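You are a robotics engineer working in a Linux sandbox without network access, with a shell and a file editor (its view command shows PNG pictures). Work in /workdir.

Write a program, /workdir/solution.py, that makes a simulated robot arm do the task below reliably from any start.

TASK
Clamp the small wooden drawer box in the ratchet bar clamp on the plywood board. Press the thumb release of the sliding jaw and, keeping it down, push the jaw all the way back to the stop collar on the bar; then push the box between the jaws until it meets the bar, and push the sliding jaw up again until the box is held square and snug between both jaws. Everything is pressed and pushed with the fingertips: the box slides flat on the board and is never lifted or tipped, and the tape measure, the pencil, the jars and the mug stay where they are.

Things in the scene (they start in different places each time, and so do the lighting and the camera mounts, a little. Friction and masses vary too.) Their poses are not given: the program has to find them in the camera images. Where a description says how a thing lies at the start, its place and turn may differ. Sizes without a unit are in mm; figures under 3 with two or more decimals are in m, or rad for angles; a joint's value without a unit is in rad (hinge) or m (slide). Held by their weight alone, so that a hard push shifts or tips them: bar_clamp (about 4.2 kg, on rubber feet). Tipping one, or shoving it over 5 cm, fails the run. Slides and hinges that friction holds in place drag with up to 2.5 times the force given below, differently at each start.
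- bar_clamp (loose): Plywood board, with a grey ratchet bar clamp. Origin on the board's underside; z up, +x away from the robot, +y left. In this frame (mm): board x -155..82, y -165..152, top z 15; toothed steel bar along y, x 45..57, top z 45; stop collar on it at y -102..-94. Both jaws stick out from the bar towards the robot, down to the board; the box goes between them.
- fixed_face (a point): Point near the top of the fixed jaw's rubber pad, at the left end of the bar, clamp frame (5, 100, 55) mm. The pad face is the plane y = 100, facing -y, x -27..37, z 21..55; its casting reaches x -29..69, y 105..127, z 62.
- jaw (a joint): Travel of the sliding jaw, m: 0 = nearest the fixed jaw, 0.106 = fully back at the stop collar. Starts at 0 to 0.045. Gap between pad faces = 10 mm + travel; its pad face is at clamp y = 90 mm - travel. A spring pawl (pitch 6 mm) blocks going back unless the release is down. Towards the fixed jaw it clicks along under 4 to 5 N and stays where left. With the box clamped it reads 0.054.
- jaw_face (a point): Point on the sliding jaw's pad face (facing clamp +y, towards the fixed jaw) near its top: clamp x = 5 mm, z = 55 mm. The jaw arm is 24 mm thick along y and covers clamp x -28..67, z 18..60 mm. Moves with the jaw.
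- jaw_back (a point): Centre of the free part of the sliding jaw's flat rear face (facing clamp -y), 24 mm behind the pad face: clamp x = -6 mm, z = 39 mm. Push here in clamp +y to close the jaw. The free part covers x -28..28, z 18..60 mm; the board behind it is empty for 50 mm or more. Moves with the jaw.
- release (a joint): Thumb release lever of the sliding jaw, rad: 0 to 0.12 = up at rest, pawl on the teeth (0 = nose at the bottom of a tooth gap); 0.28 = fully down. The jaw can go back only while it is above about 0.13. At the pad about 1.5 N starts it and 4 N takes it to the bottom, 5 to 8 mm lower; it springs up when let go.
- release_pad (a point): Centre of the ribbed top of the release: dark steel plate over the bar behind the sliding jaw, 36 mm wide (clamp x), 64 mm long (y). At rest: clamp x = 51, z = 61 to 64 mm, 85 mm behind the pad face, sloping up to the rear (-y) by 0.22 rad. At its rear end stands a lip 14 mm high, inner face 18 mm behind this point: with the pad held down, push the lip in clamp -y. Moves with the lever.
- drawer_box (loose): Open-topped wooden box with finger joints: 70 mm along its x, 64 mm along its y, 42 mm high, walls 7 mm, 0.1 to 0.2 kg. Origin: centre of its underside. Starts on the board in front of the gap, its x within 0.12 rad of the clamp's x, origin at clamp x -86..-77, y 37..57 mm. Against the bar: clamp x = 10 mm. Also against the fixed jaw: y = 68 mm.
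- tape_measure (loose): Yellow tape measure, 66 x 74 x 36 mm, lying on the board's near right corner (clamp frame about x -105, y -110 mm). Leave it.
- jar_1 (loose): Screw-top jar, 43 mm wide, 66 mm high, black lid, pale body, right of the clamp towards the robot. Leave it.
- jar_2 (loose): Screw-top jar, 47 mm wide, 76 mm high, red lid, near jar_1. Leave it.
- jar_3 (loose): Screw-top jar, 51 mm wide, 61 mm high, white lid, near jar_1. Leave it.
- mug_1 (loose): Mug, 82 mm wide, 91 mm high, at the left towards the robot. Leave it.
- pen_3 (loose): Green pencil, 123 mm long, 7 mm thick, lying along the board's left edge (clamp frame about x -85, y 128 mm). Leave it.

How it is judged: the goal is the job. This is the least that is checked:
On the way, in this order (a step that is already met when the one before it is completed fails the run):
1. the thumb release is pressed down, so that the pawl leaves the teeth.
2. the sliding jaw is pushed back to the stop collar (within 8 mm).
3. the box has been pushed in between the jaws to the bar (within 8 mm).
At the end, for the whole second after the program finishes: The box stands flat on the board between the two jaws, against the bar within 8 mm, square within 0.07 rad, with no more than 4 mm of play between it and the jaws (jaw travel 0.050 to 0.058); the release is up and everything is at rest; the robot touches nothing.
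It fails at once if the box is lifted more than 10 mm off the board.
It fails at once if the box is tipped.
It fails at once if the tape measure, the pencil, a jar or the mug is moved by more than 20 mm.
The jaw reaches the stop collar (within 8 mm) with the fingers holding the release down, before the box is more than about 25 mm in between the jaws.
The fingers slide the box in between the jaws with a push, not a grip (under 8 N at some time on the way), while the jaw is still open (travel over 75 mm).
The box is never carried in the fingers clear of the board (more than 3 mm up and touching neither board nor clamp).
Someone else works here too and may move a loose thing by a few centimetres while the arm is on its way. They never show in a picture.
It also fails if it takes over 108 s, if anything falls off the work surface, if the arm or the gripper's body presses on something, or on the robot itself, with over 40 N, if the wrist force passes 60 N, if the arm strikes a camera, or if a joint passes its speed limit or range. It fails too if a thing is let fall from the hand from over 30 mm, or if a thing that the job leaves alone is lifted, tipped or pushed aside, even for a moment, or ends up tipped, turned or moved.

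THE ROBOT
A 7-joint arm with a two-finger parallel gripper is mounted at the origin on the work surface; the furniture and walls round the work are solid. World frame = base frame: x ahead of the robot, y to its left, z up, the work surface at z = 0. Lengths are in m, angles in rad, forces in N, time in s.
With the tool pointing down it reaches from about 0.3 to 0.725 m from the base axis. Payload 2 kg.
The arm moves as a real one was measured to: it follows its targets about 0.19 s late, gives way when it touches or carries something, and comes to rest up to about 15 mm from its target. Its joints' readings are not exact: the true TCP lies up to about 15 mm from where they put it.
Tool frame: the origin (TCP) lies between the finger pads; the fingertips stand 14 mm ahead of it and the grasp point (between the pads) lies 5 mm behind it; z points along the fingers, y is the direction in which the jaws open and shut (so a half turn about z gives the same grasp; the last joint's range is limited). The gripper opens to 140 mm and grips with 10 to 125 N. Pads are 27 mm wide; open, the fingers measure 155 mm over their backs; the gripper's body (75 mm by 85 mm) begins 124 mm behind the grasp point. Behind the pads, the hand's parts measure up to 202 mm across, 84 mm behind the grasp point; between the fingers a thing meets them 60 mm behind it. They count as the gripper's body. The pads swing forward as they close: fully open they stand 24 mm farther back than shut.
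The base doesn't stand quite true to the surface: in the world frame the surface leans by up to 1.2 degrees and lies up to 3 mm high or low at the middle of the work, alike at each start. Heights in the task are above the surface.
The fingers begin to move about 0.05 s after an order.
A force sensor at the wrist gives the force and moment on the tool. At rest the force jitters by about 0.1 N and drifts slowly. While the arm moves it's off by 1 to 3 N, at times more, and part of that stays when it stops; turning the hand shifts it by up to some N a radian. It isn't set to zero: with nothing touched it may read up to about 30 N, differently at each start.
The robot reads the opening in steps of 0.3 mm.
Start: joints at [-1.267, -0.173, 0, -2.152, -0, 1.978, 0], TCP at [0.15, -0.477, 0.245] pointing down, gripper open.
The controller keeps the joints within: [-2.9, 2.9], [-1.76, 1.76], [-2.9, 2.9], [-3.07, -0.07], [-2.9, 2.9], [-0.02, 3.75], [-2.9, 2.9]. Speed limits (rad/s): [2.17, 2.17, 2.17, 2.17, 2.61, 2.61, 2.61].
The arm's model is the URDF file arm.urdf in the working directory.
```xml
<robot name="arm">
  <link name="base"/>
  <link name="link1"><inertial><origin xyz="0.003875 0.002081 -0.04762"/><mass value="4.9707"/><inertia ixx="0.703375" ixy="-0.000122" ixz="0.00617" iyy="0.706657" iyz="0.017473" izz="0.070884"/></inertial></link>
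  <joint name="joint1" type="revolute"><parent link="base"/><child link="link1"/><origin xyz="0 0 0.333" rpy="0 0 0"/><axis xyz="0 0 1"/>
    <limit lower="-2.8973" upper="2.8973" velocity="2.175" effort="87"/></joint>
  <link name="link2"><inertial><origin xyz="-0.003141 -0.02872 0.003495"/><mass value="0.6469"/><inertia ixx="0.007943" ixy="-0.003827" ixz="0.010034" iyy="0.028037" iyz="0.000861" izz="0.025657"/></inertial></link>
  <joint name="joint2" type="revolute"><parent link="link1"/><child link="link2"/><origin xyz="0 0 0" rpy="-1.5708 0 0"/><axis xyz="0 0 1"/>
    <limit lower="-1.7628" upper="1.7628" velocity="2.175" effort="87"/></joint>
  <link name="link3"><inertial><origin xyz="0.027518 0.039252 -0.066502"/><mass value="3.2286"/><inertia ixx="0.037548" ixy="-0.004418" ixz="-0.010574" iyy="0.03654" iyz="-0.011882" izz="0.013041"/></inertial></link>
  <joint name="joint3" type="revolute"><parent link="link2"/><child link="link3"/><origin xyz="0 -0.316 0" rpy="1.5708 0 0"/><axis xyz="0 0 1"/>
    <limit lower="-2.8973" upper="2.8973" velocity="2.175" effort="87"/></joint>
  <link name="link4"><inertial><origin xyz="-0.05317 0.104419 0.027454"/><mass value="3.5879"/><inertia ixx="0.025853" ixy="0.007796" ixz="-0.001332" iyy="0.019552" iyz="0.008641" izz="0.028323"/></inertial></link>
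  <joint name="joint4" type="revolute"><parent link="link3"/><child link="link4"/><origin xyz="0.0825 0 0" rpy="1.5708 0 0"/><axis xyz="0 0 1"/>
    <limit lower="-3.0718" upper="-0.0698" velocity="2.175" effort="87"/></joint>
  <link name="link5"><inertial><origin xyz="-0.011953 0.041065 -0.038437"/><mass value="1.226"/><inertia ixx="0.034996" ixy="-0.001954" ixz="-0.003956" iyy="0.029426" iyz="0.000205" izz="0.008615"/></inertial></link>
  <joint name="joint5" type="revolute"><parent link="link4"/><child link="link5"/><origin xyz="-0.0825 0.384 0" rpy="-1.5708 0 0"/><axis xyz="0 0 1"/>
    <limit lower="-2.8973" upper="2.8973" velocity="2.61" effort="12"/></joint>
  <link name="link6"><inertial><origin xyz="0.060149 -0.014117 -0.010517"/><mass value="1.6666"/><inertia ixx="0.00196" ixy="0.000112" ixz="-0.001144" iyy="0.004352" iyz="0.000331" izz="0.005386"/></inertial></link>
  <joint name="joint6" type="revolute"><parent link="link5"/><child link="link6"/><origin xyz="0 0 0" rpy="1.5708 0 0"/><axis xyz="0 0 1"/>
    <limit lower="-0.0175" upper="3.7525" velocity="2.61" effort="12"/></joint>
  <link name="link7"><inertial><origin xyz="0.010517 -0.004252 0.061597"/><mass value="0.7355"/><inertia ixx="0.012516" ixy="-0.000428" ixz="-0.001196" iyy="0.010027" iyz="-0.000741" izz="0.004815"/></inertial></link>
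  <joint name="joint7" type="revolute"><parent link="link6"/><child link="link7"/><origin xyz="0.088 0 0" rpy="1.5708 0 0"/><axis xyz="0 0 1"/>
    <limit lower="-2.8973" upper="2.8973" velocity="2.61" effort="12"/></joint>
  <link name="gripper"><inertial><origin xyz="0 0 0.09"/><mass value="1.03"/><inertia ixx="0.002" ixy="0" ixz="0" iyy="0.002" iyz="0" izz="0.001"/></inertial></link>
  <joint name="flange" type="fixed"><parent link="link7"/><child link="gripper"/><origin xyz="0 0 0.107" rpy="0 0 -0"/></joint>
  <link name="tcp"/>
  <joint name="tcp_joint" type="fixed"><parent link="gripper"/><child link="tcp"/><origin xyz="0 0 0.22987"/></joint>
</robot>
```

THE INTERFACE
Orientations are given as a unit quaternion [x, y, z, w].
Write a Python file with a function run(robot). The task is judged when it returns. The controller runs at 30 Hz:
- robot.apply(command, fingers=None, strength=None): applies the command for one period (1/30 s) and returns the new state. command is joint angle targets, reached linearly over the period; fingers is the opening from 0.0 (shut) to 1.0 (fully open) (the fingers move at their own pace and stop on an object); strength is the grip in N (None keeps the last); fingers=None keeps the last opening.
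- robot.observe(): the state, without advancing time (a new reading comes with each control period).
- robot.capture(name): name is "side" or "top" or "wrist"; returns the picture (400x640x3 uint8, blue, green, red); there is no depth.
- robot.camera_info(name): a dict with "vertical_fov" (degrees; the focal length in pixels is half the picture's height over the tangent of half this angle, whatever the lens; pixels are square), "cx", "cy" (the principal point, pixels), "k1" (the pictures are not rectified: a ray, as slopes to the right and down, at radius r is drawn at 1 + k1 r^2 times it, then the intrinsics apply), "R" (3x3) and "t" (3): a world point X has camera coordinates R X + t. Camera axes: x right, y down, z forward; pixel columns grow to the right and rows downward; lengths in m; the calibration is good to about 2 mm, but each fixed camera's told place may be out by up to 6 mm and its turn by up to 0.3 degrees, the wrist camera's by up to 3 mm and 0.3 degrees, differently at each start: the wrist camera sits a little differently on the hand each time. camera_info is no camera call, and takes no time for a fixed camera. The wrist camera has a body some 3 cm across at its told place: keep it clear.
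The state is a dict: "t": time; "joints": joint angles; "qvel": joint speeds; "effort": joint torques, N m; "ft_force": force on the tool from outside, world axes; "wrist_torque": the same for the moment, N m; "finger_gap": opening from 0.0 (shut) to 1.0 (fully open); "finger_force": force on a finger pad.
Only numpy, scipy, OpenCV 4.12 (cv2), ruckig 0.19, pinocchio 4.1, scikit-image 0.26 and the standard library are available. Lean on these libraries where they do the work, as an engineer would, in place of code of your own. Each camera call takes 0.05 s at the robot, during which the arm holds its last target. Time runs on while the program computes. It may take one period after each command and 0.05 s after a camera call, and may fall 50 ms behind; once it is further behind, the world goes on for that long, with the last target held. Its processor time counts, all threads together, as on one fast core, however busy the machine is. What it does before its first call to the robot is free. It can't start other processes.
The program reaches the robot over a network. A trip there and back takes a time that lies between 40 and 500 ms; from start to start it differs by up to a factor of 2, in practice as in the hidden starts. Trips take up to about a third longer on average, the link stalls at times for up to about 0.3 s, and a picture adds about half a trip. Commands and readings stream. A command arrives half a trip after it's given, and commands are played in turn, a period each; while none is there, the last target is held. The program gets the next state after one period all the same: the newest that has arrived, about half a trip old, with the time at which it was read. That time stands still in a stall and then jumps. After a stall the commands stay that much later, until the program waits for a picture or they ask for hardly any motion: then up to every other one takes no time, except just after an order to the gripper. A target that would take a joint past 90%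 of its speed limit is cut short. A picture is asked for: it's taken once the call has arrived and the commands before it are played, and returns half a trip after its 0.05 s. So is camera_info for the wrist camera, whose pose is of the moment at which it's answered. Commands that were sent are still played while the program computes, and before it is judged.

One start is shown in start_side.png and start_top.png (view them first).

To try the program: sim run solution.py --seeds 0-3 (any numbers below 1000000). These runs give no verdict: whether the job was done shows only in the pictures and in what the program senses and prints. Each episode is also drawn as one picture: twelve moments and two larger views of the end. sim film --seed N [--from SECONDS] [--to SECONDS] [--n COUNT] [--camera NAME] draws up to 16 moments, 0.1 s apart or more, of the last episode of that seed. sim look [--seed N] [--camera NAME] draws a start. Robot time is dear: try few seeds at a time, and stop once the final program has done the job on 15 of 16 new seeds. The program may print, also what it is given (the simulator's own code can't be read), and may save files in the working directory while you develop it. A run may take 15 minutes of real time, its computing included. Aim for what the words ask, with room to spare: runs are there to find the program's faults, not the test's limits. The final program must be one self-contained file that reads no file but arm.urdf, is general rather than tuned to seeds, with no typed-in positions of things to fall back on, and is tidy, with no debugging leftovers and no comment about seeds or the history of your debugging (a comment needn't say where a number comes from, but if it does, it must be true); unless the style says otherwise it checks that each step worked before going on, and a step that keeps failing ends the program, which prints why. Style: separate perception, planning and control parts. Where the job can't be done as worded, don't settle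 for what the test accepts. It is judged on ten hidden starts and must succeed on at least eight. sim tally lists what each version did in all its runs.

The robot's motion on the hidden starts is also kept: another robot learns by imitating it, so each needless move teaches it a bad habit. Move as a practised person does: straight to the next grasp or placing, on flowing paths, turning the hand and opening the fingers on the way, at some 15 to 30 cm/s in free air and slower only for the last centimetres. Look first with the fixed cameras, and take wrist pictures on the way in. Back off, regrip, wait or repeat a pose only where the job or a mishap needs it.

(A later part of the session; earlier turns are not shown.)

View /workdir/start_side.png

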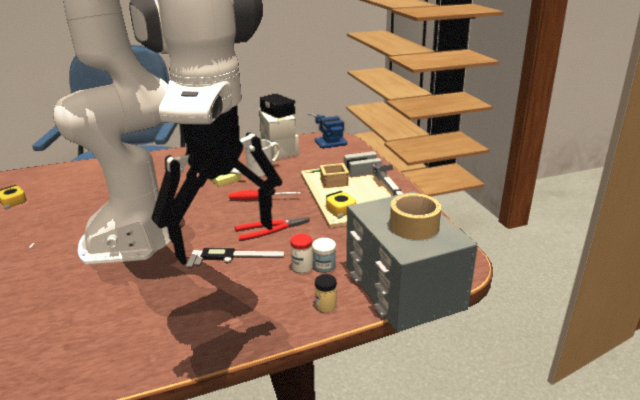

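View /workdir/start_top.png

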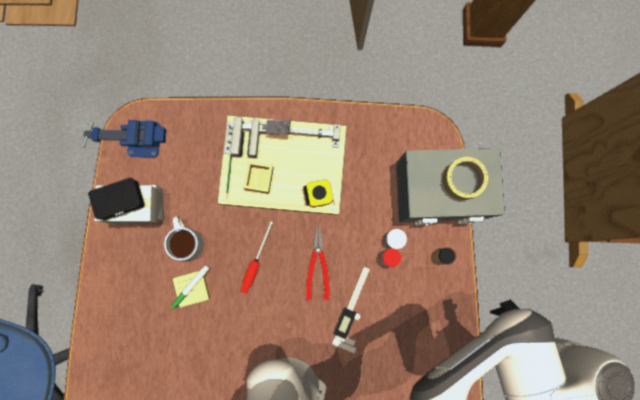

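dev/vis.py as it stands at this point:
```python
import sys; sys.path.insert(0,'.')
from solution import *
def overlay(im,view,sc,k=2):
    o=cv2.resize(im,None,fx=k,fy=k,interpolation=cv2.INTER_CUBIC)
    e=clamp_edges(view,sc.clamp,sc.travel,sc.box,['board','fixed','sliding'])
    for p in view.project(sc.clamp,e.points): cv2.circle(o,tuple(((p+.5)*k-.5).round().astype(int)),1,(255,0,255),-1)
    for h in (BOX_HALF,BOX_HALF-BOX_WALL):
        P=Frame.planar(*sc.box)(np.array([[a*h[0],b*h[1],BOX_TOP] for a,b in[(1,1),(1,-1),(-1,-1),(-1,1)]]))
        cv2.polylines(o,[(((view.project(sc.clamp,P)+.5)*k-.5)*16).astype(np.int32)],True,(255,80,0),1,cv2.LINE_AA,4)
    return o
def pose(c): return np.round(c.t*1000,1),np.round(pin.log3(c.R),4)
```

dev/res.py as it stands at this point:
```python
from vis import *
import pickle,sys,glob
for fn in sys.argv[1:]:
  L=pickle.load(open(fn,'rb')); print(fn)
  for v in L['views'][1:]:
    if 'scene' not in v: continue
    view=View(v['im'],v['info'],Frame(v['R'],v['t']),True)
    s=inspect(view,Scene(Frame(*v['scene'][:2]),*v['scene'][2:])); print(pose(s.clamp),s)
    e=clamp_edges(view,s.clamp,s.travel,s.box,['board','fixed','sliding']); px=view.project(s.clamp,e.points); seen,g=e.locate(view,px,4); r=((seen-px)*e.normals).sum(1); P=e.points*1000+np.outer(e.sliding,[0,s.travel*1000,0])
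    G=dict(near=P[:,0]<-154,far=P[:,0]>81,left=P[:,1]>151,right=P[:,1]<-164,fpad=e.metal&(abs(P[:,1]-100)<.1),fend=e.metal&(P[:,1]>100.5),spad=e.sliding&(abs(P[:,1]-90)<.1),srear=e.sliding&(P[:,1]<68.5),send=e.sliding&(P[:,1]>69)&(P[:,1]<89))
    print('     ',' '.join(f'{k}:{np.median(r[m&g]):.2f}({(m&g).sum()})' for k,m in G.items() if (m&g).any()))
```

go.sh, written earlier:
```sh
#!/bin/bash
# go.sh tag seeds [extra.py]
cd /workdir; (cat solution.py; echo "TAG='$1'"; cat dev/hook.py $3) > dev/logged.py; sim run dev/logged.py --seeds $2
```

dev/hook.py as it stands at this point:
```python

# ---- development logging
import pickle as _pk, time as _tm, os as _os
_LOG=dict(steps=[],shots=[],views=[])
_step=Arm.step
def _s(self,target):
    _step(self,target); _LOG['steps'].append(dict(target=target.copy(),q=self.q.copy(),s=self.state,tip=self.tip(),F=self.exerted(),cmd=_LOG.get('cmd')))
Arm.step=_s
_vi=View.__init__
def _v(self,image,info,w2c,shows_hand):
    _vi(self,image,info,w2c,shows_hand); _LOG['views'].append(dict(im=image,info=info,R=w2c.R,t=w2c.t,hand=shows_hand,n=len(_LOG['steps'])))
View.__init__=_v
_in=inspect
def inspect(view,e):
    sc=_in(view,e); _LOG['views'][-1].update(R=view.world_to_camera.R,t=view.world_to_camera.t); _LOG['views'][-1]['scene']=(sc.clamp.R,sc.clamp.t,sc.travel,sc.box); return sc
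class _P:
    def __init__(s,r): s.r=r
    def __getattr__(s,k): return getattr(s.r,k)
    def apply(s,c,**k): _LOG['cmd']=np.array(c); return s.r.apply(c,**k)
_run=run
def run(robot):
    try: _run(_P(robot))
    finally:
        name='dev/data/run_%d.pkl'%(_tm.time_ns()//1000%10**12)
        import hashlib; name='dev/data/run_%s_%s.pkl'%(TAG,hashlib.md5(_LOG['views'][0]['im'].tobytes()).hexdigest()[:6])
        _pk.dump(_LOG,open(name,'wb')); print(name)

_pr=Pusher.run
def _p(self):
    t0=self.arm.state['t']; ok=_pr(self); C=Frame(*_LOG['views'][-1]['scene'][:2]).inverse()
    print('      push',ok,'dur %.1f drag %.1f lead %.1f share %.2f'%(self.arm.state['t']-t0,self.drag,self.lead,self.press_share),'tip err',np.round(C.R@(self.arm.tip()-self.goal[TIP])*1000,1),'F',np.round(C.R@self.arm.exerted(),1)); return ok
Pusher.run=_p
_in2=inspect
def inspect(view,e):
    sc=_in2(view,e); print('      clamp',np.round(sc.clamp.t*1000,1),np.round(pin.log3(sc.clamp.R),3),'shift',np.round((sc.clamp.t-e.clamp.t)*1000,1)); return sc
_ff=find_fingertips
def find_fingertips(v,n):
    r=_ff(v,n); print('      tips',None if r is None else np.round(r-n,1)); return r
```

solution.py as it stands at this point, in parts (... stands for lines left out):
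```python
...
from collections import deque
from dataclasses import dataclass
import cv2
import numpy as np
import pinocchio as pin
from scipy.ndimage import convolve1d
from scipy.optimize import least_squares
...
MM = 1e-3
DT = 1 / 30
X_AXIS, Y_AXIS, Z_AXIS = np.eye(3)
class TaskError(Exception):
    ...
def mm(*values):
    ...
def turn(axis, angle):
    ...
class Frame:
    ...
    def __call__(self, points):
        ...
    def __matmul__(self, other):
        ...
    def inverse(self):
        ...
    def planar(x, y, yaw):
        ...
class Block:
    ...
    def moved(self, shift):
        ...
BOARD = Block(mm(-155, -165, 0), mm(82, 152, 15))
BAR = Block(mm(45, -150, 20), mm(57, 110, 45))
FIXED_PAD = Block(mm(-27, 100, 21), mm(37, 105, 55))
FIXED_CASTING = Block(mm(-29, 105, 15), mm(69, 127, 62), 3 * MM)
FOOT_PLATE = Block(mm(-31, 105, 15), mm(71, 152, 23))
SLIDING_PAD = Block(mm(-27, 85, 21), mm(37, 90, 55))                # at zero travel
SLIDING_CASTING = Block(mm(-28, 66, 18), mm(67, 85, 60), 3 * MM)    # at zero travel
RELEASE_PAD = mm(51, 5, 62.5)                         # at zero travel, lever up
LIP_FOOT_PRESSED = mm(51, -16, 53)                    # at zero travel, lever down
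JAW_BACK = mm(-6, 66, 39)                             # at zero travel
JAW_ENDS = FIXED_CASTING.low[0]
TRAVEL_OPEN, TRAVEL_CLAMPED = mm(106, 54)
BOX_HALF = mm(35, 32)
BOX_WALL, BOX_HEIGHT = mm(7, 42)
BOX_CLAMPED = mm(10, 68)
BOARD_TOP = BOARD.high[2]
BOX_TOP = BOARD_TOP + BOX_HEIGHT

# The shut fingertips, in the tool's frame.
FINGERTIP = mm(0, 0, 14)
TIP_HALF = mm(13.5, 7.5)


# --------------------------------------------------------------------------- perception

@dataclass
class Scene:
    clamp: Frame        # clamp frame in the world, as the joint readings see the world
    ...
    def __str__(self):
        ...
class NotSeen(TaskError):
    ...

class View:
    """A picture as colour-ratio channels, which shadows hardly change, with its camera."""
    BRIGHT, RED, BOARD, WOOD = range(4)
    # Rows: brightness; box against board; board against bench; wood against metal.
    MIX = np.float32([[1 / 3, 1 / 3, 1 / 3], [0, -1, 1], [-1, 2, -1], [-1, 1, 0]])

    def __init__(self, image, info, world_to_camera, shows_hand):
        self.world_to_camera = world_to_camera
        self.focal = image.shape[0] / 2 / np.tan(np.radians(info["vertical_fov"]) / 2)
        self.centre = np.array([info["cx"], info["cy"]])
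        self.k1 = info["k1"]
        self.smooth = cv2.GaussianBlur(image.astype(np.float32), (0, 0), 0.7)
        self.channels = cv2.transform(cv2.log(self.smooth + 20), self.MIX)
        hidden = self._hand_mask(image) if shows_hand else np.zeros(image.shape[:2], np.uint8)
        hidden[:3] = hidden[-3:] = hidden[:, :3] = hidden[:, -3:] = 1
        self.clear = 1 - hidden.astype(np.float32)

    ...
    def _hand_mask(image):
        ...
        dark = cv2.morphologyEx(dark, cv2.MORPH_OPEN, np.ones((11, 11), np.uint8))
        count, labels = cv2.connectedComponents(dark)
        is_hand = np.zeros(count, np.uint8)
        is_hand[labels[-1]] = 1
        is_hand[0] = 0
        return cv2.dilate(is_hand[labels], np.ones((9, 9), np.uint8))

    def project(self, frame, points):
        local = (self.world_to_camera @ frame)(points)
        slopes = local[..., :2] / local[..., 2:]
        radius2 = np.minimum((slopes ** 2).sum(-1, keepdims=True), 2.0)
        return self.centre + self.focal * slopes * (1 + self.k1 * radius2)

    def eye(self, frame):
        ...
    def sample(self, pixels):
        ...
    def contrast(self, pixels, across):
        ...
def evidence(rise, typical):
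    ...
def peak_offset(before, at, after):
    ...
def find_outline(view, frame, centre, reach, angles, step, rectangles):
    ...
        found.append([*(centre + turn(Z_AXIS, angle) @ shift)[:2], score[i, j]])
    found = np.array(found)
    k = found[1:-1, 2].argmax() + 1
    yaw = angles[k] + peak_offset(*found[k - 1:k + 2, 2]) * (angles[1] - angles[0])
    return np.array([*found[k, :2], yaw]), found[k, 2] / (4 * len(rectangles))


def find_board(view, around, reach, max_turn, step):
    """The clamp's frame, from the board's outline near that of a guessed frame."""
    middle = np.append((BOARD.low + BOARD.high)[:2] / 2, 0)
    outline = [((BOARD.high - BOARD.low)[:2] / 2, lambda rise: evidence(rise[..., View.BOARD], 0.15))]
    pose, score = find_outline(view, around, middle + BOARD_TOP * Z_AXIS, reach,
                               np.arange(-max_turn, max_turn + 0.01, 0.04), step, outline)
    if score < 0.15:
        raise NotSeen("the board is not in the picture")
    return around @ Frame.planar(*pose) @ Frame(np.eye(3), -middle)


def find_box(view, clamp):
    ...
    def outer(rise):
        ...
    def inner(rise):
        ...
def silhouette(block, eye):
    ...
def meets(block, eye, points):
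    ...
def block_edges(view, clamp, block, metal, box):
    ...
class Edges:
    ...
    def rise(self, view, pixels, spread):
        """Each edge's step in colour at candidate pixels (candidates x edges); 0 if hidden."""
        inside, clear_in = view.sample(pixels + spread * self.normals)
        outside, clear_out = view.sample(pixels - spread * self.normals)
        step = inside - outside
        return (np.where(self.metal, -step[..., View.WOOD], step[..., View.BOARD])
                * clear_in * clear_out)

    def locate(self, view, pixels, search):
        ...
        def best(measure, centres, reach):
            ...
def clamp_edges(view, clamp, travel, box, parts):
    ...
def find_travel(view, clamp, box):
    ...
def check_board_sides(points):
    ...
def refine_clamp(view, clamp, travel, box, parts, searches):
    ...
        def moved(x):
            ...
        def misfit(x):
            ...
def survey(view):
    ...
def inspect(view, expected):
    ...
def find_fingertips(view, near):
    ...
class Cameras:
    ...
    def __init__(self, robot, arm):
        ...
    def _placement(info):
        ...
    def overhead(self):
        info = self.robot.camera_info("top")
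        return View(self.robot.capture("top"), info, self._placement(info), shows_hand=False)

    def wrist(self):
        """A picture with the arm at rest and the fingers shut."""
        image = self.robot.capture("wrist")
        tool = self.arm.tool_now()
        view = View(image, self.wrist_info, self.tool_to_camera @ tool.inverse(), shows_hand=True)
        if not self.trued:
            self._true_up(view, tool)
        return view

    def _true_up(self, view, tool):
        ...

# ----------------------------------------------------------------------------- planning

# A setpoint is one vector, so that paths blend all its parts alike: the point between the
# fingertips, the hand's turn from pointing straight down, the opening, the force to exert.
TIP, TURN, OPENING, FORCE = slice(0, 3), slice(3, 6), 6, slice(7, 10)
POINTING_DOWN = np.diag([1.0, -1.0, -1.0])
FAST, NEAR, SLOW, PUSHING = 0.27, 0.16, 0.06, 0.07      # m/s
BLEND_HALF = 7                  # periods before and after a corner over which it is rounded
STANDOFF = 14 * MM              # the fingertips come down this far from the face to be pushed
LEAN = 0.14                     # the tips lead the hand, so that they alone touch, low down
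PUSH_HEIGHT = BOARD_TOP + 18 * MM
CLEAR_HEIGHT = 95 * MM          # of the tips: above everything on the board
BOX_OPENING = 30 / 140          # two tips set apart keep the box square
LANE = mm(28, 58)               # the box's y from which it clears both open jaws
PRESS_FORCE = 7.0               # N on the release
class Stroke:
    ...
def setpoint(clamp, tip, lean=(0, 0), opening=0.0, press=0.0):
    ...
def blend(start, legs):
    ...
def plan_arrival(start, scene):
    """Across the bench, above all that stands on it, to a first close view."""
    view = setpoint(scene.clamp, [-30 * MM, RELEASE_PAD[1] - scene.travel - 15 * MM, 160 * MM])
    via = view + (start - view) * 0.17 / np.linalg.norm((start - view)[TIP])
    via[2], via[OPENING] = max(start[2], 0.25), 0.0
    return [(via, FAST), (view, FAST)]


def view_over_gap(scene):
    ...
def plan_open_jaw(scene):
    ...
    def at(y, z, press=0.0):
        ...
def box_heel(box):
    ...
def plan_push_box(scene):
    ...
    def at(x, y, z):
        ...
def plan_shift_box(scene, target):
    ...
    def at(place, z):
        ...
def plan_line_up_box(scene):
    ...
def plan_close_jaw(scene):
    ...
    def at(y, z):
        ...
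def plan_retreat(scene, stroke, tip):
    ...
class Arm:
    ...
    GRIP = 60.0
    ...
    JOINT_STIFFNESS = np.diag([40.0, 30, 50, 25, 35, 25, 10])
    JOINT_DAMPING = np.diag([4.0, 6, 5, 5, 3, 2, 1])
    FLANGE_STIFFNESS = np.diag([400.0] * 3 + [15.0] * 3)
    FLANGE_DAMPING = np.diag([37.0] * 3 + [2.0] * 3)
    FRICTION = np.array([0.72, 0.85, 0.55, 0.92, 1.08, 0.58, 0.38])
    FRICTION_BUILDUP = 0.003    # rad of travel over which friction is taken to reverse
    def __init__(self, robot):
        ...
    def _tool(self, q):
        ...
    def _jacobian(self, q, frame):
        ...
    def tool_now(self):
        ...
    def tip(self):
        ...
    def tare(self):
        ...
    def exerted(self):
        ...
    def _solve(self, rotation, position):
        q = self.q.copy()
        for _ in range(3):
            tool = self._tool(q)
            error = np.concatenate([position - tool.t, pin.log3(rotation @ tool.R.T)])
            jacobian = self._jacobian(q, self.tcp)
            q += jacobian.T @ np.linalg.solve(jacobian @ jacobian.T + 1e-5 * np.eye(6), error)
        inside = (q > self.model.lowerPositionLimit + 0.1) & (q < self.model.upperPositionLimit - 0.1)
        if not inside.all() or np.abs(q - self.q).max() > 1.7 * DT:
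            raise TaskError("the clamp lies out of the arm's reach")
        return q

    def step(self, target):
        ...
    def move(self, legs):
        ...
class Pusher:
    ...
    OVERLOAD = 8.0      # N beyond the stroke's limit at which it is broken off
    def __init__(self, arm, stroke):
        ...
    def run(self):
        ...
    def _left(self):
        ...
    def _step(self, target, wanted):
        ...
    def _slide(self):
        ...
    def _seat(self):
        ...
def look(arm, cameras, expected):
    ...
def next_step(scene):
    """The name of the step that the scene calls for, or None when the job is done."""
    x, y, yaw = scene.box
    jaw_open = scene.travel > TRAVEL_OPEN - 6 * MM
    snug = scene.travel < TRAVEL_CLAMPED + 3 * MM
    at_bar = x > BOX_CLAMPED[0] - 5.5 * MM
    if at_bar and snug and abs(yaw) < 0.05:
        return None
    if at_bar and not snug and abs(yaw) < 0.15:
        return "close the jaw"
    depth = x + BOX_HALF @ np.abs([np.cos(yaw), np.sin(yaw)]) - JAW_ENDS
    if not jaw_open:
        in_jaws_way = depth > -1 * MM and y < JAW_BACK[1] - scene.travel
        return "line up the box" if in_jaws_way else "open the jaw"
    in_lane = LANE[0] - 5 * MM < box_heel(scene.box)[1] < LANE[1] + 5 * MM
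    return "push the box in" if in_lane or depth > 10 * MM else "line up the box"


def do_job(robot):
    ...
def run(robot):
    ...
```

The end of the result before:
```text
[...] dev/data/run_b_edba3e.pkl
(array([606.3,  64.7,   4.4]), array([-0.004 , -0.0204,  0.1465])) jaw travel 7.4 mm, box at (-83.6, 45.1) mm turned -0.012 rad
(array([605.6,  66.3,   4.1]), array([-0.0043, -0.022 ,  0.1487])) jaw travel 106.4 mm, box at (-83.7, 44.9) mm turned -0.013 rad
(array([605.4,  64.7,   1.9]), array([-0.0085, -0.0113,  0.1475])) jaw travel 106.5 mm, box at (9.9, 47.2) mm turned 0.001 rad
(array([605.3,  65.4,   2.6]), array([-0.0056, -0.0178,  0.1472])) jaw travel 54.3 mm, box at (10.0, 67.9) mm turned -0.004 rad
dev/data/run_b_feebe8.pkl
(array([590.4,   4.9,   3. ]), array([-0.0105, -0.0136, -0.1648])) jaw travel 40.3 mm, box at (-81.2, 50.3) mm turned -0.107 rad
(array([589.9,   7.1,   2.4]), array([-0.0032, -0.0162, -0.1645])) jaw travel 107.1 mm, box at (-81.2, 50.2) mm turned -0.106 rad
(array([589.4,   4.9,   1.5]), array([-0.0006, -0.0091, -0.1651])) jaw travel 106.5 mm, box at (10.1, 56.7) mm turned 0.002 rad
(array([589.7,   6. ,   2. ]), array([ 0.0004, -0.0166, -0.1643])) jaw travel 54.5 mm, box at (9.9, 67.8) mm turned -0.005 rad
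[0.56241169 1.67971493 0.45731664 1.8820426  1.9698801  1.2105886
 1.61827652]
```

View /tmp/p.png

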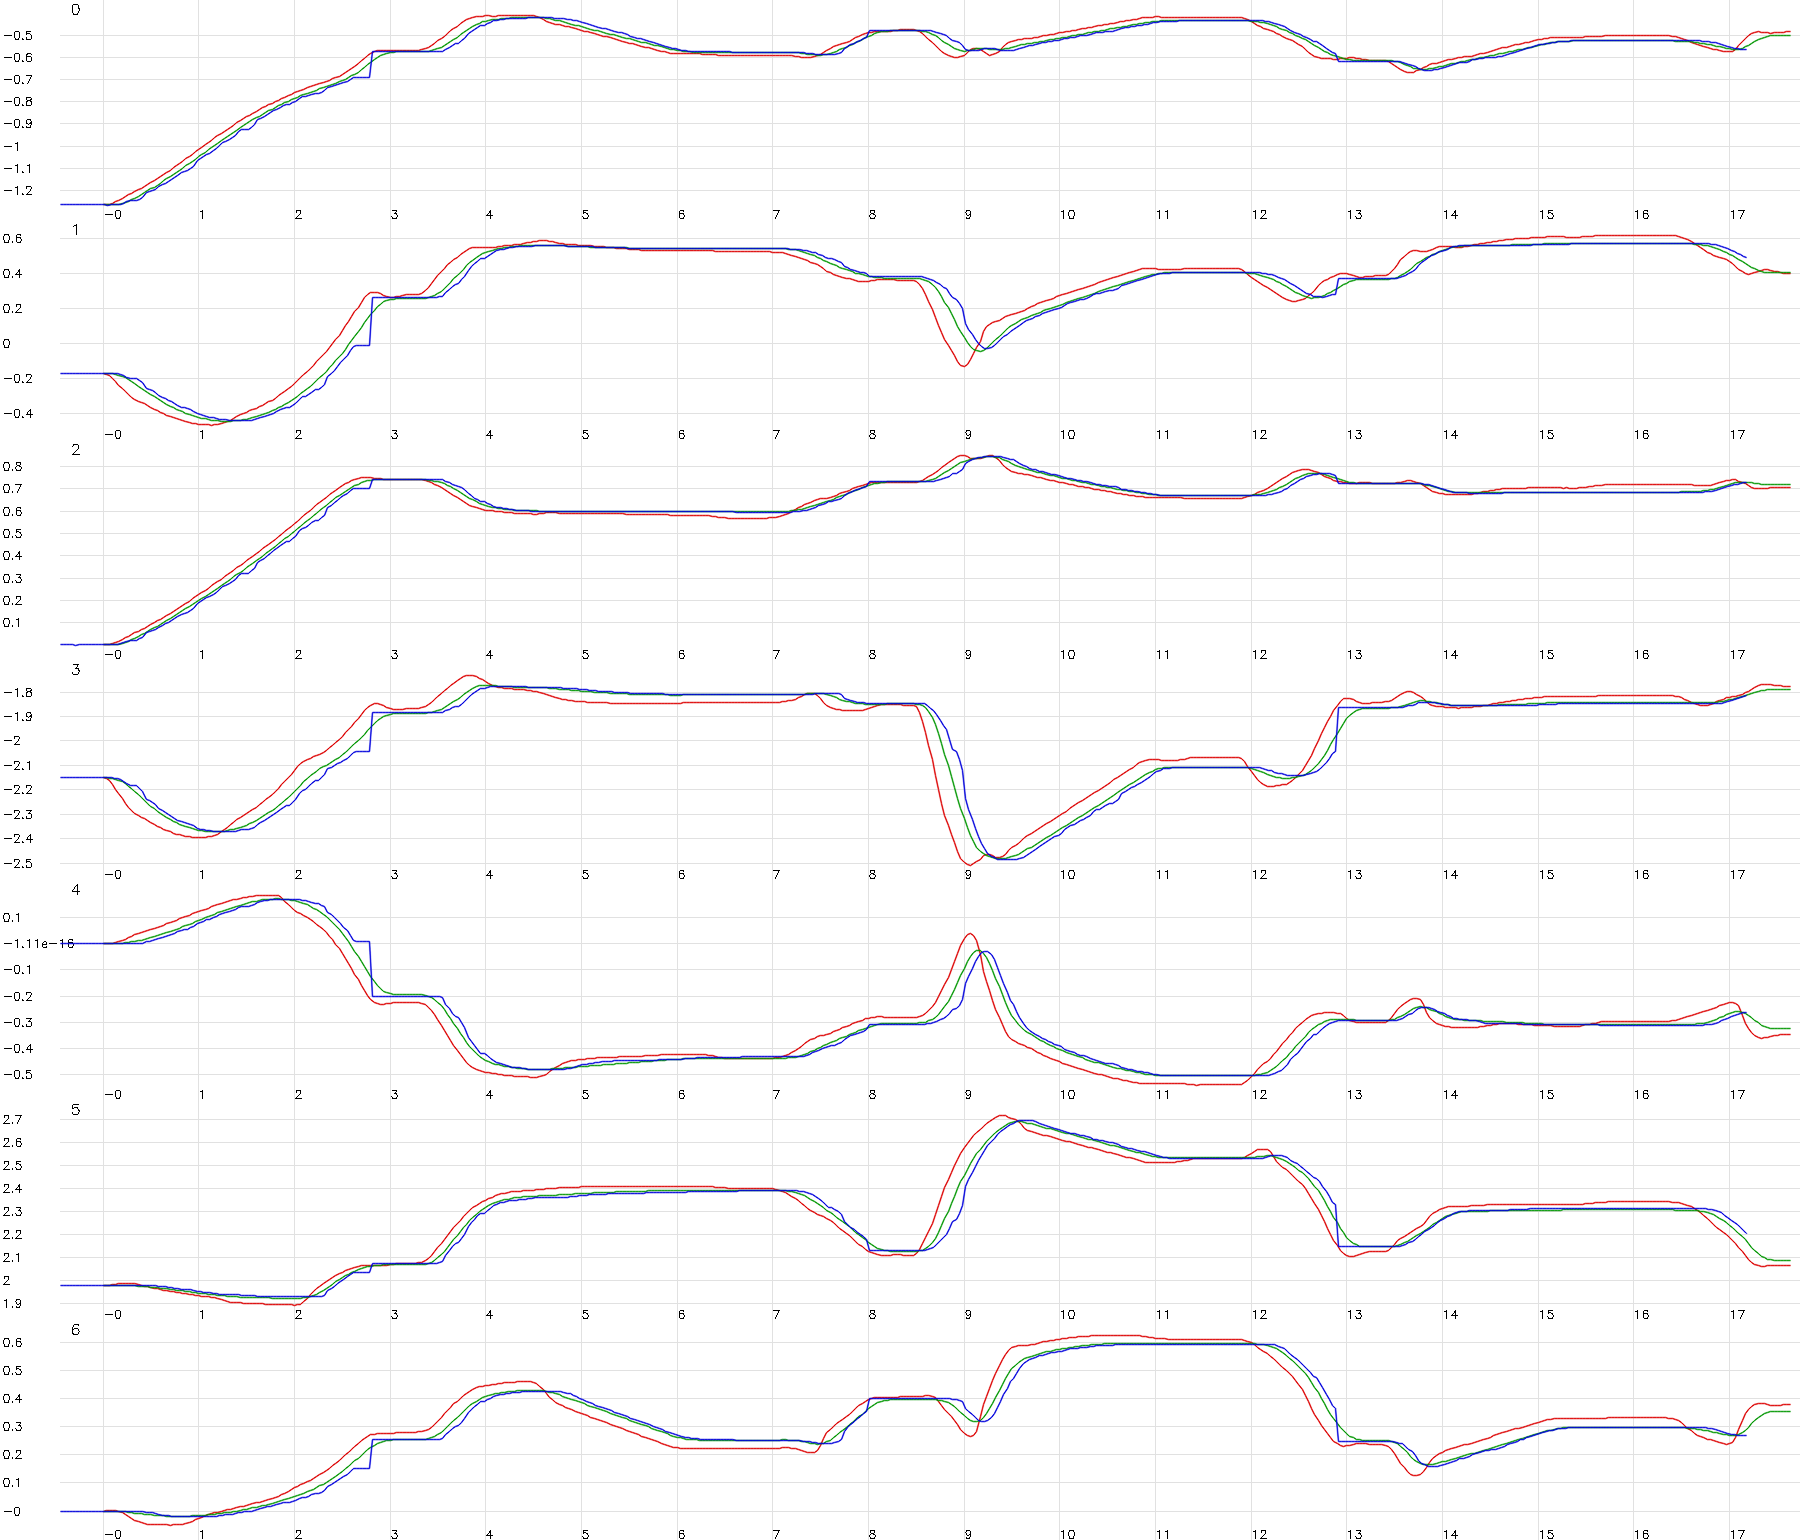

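```bash
cd /workdir; python3 - <<'EOF'
s=open('solution.py').read()
def rep(a,b):
    global s
    assert s.count(a)==1,a
    s=s.replace(a,b)
rep('''            jacobian = self._jacobian(q, self.tcp)
''','''            jacobian = self._jacobian(q, self.tcp)
            jacobian[:, 2] = 0      # the third joint stays put, which keeps the elbow upright
''')
rep("FAST, NEAR, SLOW, PUSHING = 0.27, 0.16, 0.06, 0.07      # m/s","CRUISE, FAST, NEAR, PUSHING, SLOW = 0.28, 0.21, 0.16, 0.07, 0.06     # m/s")
rep("return [(via, FAST), (view, FAST)]","return [(via, CRUISE), (view, CRUISE)]")
open('solution.py','w').write(s)
EOF
cat > dev/stress.py <<'EOF'
from vis import *
import pickle,glob,time
rng=np.random.default_rng(0); bad=n=0; worst=np.zeros(4)
for fn in sys.argv[1:]:
  L=pickle.load(open(fn,'rb'))
  for i,v in enumerate(L['views'][1:]):
    if 'scene' not in v: continue
    s0=Scene(Frame(*v['scene'][:2]),*v['scene'][2:])
    for k in range(6):
        im=np.clip(v['im']*rng.uniform(.6,1.15)*rng.uniform(.92,1.08,3)+rng.normal(0,2,v['im'].shape),0,255).astype(np.uint8)
        view=View(im,v['info'],Frame(v['R'],v['t']),True); a=rng.uniform(0,6.3); d=rng.uniform(.03,.055)
        e=s0.clamp@Frame.planar(d*np.cos(a),d*np.sin(a),rng.uniform(-.15,.15)); 
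        if i==0: e=Frame.planar(*e.t[:2],np.arctan2(e.R[1,0],e.R[0,0])); e.t[2]=s0.clamp.t[2]+rng.uniform(-.012,.012)
        n+=1
        try: s=inspect(view,Scene(e,s0.travel,None))
        except NotSeen as x: print(fn,i,x); bad+=1; continue
        err=np.array([np.abs(s.clamp(mm(50,0,55))-s0.clamp(mm(50,0,55))).max()*1e3,abs(s.travel-s0.travel)*1e3,np.abs(s.box-s0.box)[:2].max()*1e3,abs(s.box[2]-s0.box[2])*100])
        if err.max()>2.5: print(fn,i,err); bad+=1
        else: worst=np.maximum(worst,err)
print(bad,n,worst)
EOF
python3 dev/stress.py dev/data/run_[ab]_*
cat > dev/shove.py <<'EOF'

_ns=next_step; _pl=plan_line_up_box; _todo=[True]
def next_step(sc): return "line up the box" if _todo else _ns(sc)
def plan_line_up_box(sc):
    if _todo: _todo.clear(); return plan_shift_box(sc,sc.box[:2]+(mm(-15,35) if sc.travel>.012 else mm(32,-35)))
    return _pl(sc)
EOF
dev/go.sh c 1-2 dev/shove.py
```

```text
dev/data/run_b_928355.pkl 0 too little of the board is in the picture
dev/data/run_b_edba3e.pkl 0 [19.29772056 64.33110316 17.4253113   1.62748379]
2 120 [1.89616106 2.23977612 1.6535193  1.56870722]
seed 1: ran (32.02 s, 0.64 s of it while the program computed)
  peaks (forces smoothed over 0.04 s; joint_speed as a share of its limit): {'wrist_N': 14.96, 'joint_speed': 0.51}
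  printed:
          tips [-3.9  4.9]
          clamp [606.3  64.    4.7] [-0.007 -0.02   0.147] shift [ 18.3 -16.2   4.7]
      4.4 s: jaw travel 7.4 mm, box at (-83.7, 45.0) mm turned -0.013 rad -> line up the box
          clamp [605.   65.3   3.5] [-0.009 -0.02   0.148] shift [-1.3  1.3 -1.3]
      8.8 s: jaw travel 7.4 mm, box at (-52.6, 7.8) mm turned 0.004 rad -> line up the box
          clamp [605.3  65.4   4.2] [-0.006 -0.023  0.15 ] shift [0.2 0.1 0.7]
     12.9 s: jaw travel 7.4 mm, box at (-72.3, 37.7) mm turned 0.001 rad -> open the jaw
          push True dur 4.3 drag 5.4 lead 10.4 share 0.83 tip err [-0.4 -4.2 -1.5] F [ 1.  -9.4 -7. ]
          clamp [605.7  65.    4.6] [-0.009 -0.021  0.148] shift [ 0.4 -0.4  0.5]
     19.6 s: jaw travel 106.6 mm, box at (-72.5, 37.4) mm turned 0.003 rad -> push the box in
          push True dur 3.4 drag 0.7 lead 4.2 share 1.00 tip err [-0.7 -0.2 -0.4] F [ 2.9 -1.  -1.6]
          clamp [605.4  63.5   2.6] [-0.012 -0.012  0.149] shift [-0.2 -1.5 -2. ]
     25.3 s: jaw travel 106.4 mm, box at (9.9, 36.6) mm turned 0.001 rad -> close the jaw
          push True dur 3.1 drag 10.3 lead 16.3 share 1.00 tip err [ 1.2  2.6 -1.9] F [ 0.  16.1 -0.6]
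          clamp [605.   64.5   3. ] [-0.012 -0.017  0.148] shift [-0.4  1.   0.4]
     30.4 s: jaw travel 54.5 mm, box at (10.0, 67.6) mm turned -0.005 rad -> done
    dev/data/run_c_edba3e.pkl
seed 2: ran (31.47 s, 0.66 s of it while the program computed)
  peaks (forces smoothed over 0.04 s; joint_speed as a share of its limit): {'wrist_N': 15.43, 'joint_speed': 0.45}
  printed:
          tips [0.7 5.9]
          clamp [590.3   4.1   3. ] [-0.013 -0.014 -0.165] shift [  8.  -11.2   3. ]
      3.9 s: jaw travel 40.3 mm, box at (-81.2, 50.2) mm turned -0.106 rad -> line up the box
          clamp [589.5   6.    2.5] [-0.005 -0.017 -0.164] shift [-0.8  1.9 -0.5]
      8.6 s: jaw travel 39.8 mm, box at (-90.8, 77.2) mm turned -0.060 rad -> open the jaw
          push True dur 3.6 drag 5.8 lead 10.8 share 0.61 tip err [ 0.5 -4.5  0.6] F [-0.7 -9.  -4.8]
          clamp [589.9   5.3   2.9] [-0.006 -0.017 -0.165] shift [ 0.4 -0.7  0.4]
     14.5 s: jaw travel 107.1 mm, box at (-90.9, 77.0) mm turned -0.058 rad -> line up the box
          clamp [589.3   6.    2.5] [-0.004 -0.017 -0.163] shift [-0.6  0.6 -0.5]
     18.6 s: jaw travel 106.9 mm, box at (-92.3, 44.2) mm turned -0.009 rad -> push the box in
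          push True dur 3.8 drag 0.1 lead 3.6 share 1.00 tip err [-1.5 -1.5 -1.5] F [ 1.9 -0.2 -0.2]
          clamp [589.4   4.5   2.2] [-0.012 -0.012 -0.162] shift [ 0.1 -1.5 -0.2]
     24.8 s: jaw travel 107.6 mm, box at (10.0, 45.0) mm turned -0.001 rad -> close the jaw
          push True dur 3.2 drag 10.1 lead 16.1 share 1.00 tip err [-0.1  1.1 -1.3] F [ 0.6 15.5 -0.8]
          clamp [589.9   5.4   2.4] [-0.01  -0.016 -0.164] shift [0.4 0.9 0.2]
     29.9 s: jaw travel 55.1 mm, box at (9.9, 67.2) mm turned -0.004 rad -> done
    dev/data/run_c_feebe8.pkl
seed 1 drawn, picture: /workdir/pics/film_8_1.png
seed 2 drawn, picture: /workdir/pics/film_8_2.png
2 run
```

```bash
cd /workdir; sed -i 's/if err.max()>2.5: print(fn,i,err); bad+=1/if err.max()>2.5: print(fn,i,err,"d",d,"dz",e.t[2]-s0.clamp.t[2],"coarse",pose(s0.clamp.inverse()@find_board(view,e,.06,.28,.003)),pose(s.clamp)); bad+=1; cv2.imwrite("\/tmp\/a.png",overlay(im,view,s))/; s/except NotSeen as x: print(fn,i,x)/except NotSeen as x: print(fn,i,x,d,e.t[2]-s0.clamp.t[2],pose(s0.clamp.inverse()@find_board(view,e,.06,.28,.003)))/' dev/stress.py; python3 dev/stress.py dev/data/run_[ab]_*
```

View /tmp/a.png

```text
dev/data/run_b_928355.pkl 0 too little of the board is in the picture 0.04607281124722139 0.011928597095373104 (array([ 1.4,  4. , 11.9]), array([ 0.0113,  0.0217, -0.0035]))
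dev/data/run_b_edba3e.pkl 0 [19.29772056 64.33110316 17.4253113   1.62748379] d 0.03608442808226901 dz -0.011701308651823438 coarse (array([ -1.7,  -7.1, -11.7]), array([0.0054, 0.0201, 0.0004])) (array([606.2,  52. , -14.3]), array([ 0.0446, -0.0061,  0.1411]))
2 120 [1.89616106 2.23977612 1.6535193  1.56870722]
```

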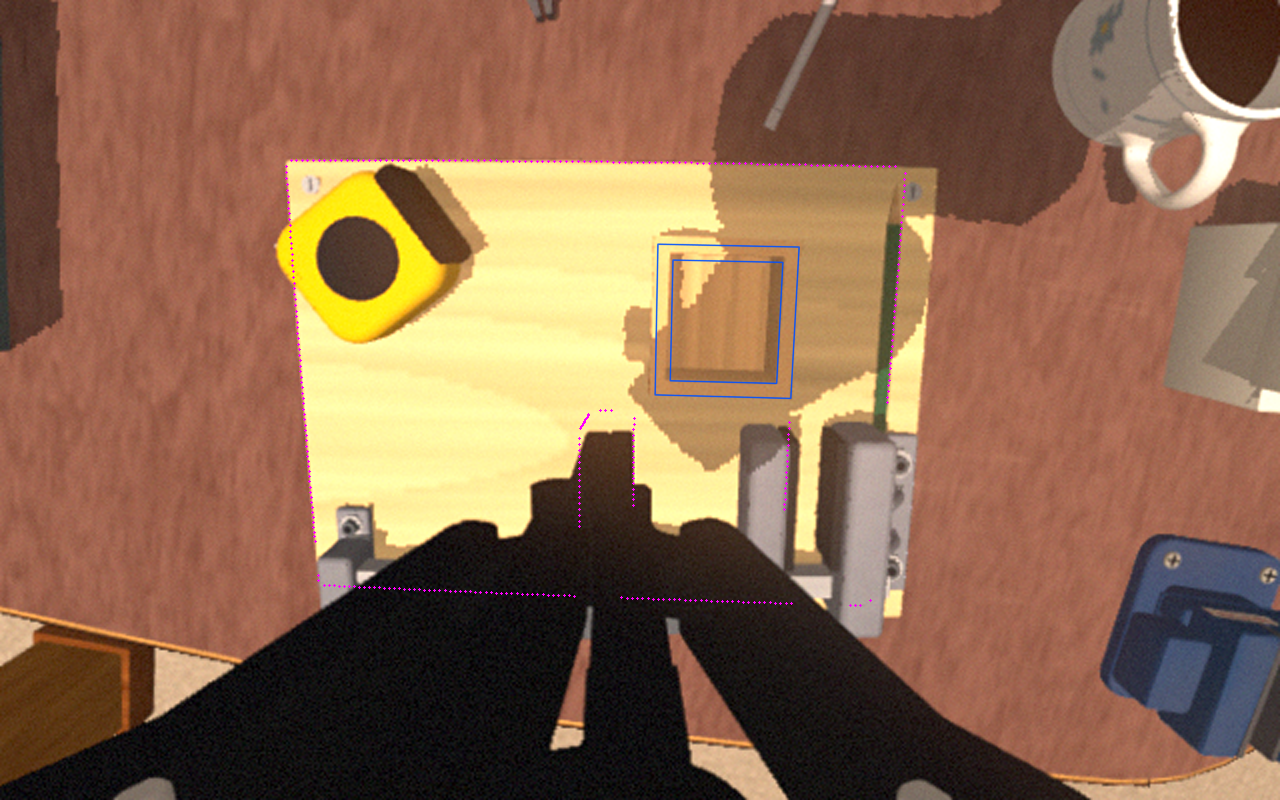

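```bash
cd /workdir; cat > dev/mask.py <<'EOF'
from vis import *
import pickle,glob
class Rb:
    def observe(s): return s.s
acc=[]
for fn in glob.glob('dev/data/run_b_*'):
    L=pickle.load(open(fn,'rb')); v=L['views'][2]; r=Rb(); r.s=dict(L['steps'][v['n']+1]['s']); arm=Arm(r); tool=arm.tool_now()
    view=View(v['im'],v['info'],Frame(v['R'],v['t']),True)
    z,y=np.mgrid[25:-135:-.25,-90:90:.125]
    px=view.project(tool,np.stack([z*0-13.5,y,z],-1)*MM).astype(np.float32)
    acc.append(cv2.remap(cv2.cvtColor(v['im'],6),px,None,1))
o=np.mean([a<65 for a in acc],0); o=cv2.cvtColor((255-200*o).astype(np.uint8),8)
for zz in range(20,-135,-10): cv2.line(o,(0,(25-zz)*4),(1440,(25-zz)*4),(0,0,255)); cv2.putText(o,str(zz),(0,(25-zz)*4),0,.4,(255,0,0))
for yy in range(-80,90,10): cv2.line(o,((yy+90)*8,0),((yy+90)*8,640),(0,0,255)); cv2.putText(o,str(yy),((yy+90)*8,10),0,.4,(255,0,0))
cv2.imwrite('/tmp/a.png',o)
EOF
python3 dev/mask.py
```

View /tmp/a.png

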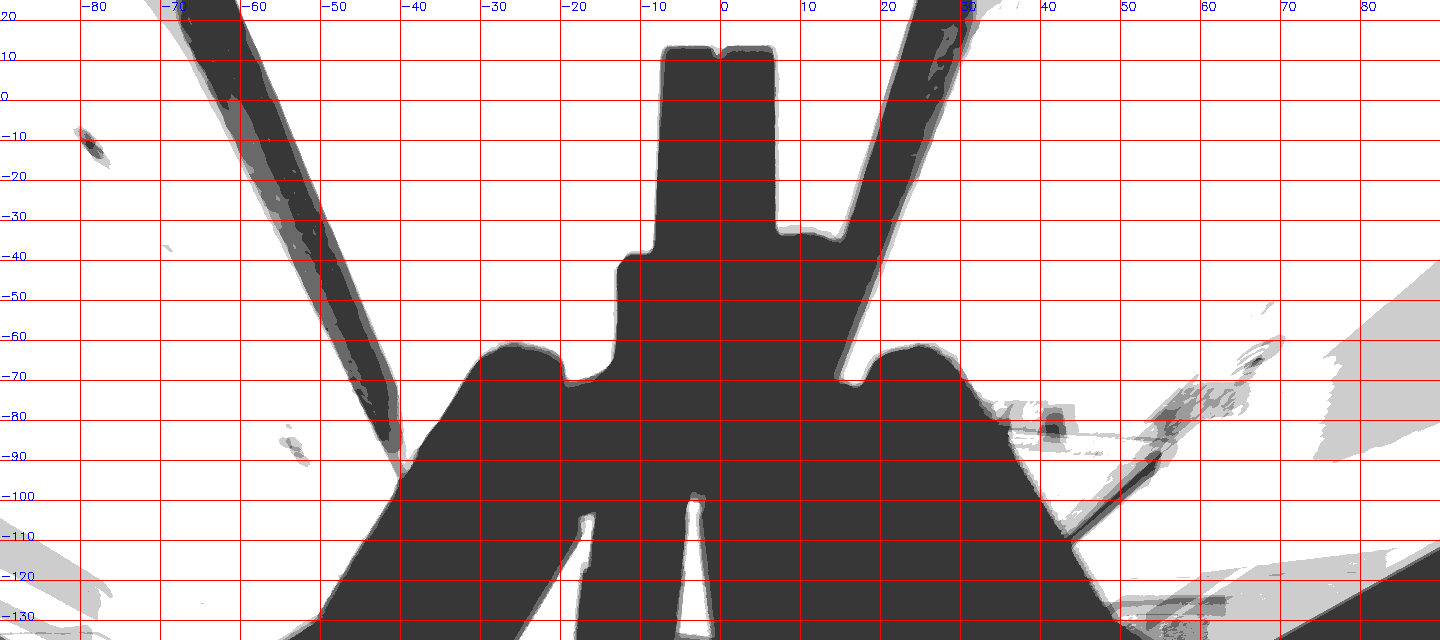

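```bash
cd /workdir; python3 - <<'EOF'
s=open('solution.py').read()
def rep(a,b):
    global s
    assert s.count(a)==1,a
    s=s.replace(a,b)
rep('''# The shut fingertips, in the tool's frame.
FINGERTIP = mm(0, 0, 14)
TIP_HALF = mm(13.5, 7.5)
''','''# The shut hand, in the tool's frame. The outline is y, z down one side, as the wrist camera
# sees it in the plane of the pads' near edges.
FINGERTIP = mm(0, 0, 14)
TIP_HALF = mm(13.5, 7.5)
HAND_OUTLINE = mm((8, 14), (8, -33), (13.5, -33), (13.5, -61), (30, -61), (50, -129), (75, -150))
''')
rep("def __init__(self, image, info, world_to_camera, shows_hand):","def __init__(self, image, info, world_to_camera):")
a=s.index("        hidden = self._hand_mask"); b=s.index("    def project(")
s=s[:a]+'''        self.clear = np.zeros(image.shape[:2], np.float32)
        self.clear[3:-3, 3:-3] = 1

    def ignore_hand(self, tool):
        """Leave the shut hand, with a margin, out of all searches."""
        both_sides = np.vstack([HAND_OUTLINE[::-1] * [-1, 1], HAND_OUTLINE])
        outline = self.project(tool, np.insert(both_sides, 0, -TIP_HALF[0], axis=1))
        outline = [np.round(outline).astype(np.int32)]
        cv2.fillPoly(self.clear, outline, 0)
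        cv2.polylines(self.clear, outline, True, 0, thickness=8)

'''+s[b:]
rep(", shows_hand=False","");rep(", shows_hand=True","")
rep('''            self._true_up(view, tool)
''','''            self._true_up(view, tool)
        view.ignore_hand(tool)
''')
rep('''def find_board(view, around, reach, max_turn, step):
    """The clamp's frame, from the board's outline near that of a guessed frame."""
''','''def board_rise(step):
    """The step from bench to board. The pencil is as green, but darker than what is beside it."""
    return step[..., View.BOARD] * (step[..., View.BRIGHT] > 0)


def find_board(view, around, reach, max_turn, step):
    """The clamp's frame, from the board's outline near that of a guessed frame."""
''')
rep("evidence(rise[..., View.BOARD], 0.15)","evidence(board_rise(rise), 0.15)")
rep('''        return (np.where(self.metal, -step[..., View.WOOD], step[..., View.BOARD])
                * clear_in * clear_out)''','''        return np.where(self.metal, -step[..., View.WOOD], board_rise(step)) * clear_in * clear_out''')
rep("[10, 4])","[18, 5])")
open('solution.py','w').write(s)
h=open('dev/hook.py').read()
h=h.replace("def _v(self,image,info,w2c,shows_hand)","def _v(self,image,info,w2c)").replace("w2c,shows_hand);","w2c);").replace("hand=shows_hand,","")
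open('dev/hook.py','w').write(h)
v=open('dev/vis.py').read()+'''
class _Rb:
    def observe(s): return s.s
_r=_Rb()
def load_view(L,v,im=None):
    _r.s=L['steps'][min(v['n']+1,len(L['steps'])-1)]['s']
    view=View(v['im'] if im is None else im,v['info'],Frame(v['R'],v['t']))
    v1=L['views'][1]; _r.s=L['steps'][v1['n']+1]['s']; t2c=Frame(v1['R'],v1['t'])@Arm(_r).tool_now()
    view.ignore_hand(view.world_to_camera.inverse()@t2c); return view
'''
open('dev/vis.py','w').write(v)
import re
for f in ['res','show','fin']:
    t=open(f'dev/{f}.py').read().replace("View(v['im'],v['info'],Frame(v['R'],v['t']),True)","load_view(L,v)"); open(f'dev/{f}.py','w').write(t)
t=open('dev/stress.py').read().replace("View(im,v['info'],Frame(v['R'],v['t']),True)","load_view(L,v,im)").replace("for k in range(6)","for k in range(30 if i==0 else 4)"); open('dev/stress.py','w').write(t)
EOF
python3 dev/stress.py dev/data/run_[bc]_*; python3 dev/res.py dev/data/run_[b]_* | grep -v near
python3 - <<'EOF'
import sys; sys.path.insert(0,'dev')
from vis import *
import pickle,glob
O=[]
for fn in glob.glob('dev/data/run_b_*'):
    L=pickle.load(open(fn,'rb')); v=L['views'][1]; w=load_view(L,v); o=v['im'].copy(); o[...,2]=np.where(w.clear<1,np.minimum(o[...,2].astype(int)+90,255),o[...,2]); O.append(o)
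cv2.imwrite('/tmp/a.png',np.vstack([np.hstack(O[:2]),np.hstack(O[2:4])]))
EOF
```

View /tmp/a.png

```text
0 268 [0.70822052 0.60932338 0.66128133 1.95458379]
dev/data/run_b_928355.pkl
(array([621.8,  50.8,   5.1]), array([-0.0111, -0.022 ,  0.0134])) jaw travel 14.2 mm, box at (-85.6, 45.0) mm turned -0.093 rad
(array([621.1,  52.6,   4.8]), array([-0.0058, -0.0217,  0.0146])) jaw travel 106.5 mm, box at (-85.7, 44.9) mm turned -0.084 rad
(array([620.8,  50.8,   3.1]), array([-0.0061, -0.0137,  0.0142])) jaw travel 106.5 mm, box at (10.2, 49.3) mm turned -0.000 rad
(array([621.2,  50.3,   3.5]), array([-0.0066, -0.0174,  0.0103])) jaw travel 54.3 mm, box at (9.7, 67.9) mm turned -0.000 rad
dev/data/run_b_e89f60.pkl
(array([651.8,  88.1,   0.9]), array([-0.0053, -0.0194, -0.0192])) jaw travel 17.3 mm, box at (-80.5, 45.8) mm turned 0.037 rad
(array([651.1,  89.3,   1. ]), array([-0.0025, -0.0205, -0.0172])) jaw travel 106.6 mm, box at (-80.5, 45.8) mm turned 0.045 rad
(array([6.516e+02, 8.830e+01, 3.000e-01]), array([-0.0167, -0.0129, -0.0169])) jaw travel 107.7 mm, box at (9.3, 44.8) mm turned 0.001 rad
(array([ 6.516e+02,  8.770e+01, -2.000e-01]), array([-0.0178, -0.0202, -0.0203])) jaw travel 55.9 mm, box at (9.9, 66.6) mm turned -0.002 rad
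dev/data/run_b_edba3e.pkl
(array([606.3,  64.8,   4.4]), array([-0.0043, -0.0208,  0.1465])) jaw travel 7.5 mm, box at (-83.6, 45.0) mm turned -0.012 rad
(array([605.6,  66.3,   4.1]), array([-0.0044, -0.0217,  0.1488])) jaw travel 106.4 mm, box at (-83.7, 45.0) mm turned -0.013 rad
(array([605.4,  64.7,   1.9]), array([-0.0086, -0.0118,  0.1475])) jaw travel 106.5 mm, box at (9.9, 47.2) mm turned 0.000 rad
(array([605.3,  65.4,   2.7]), array([-0.0047, -0.0189,  0.1472])) jaw travel 54.3 mm, box at (10.0, 67.9) mm turned -0.004 rad
dev/data/run_b_feebe8.pkl
(array([590.4,   4.9,   3. ]), array([-0.0105, -0.0135, -0.1648])) jaw travel 40.3 mm, box at (-81.3, 50.3) mm turned -0.107 rad
(array([589.9,   7.1,   2.4]), array([-0.003 , -0.0161, -0.1645])) jaw travel 107.1 mm, box at (-81.2, 50.2) mm turned -0.106 rad
(array([589.4,   5. ,   1.5]), array([-0.0009, -0.0093, -0.165 ])) jaw travel 106.5 mm, box at (10.1, 56.6) mm turned 0.002 rad
(array([589.7,   6. ,   2. ]), array([ 0.0004, -0.0168, -0.1643])) jaw travel 54.5 mm, box at (9.9, 67.8) mm turned -0.004 rad
```

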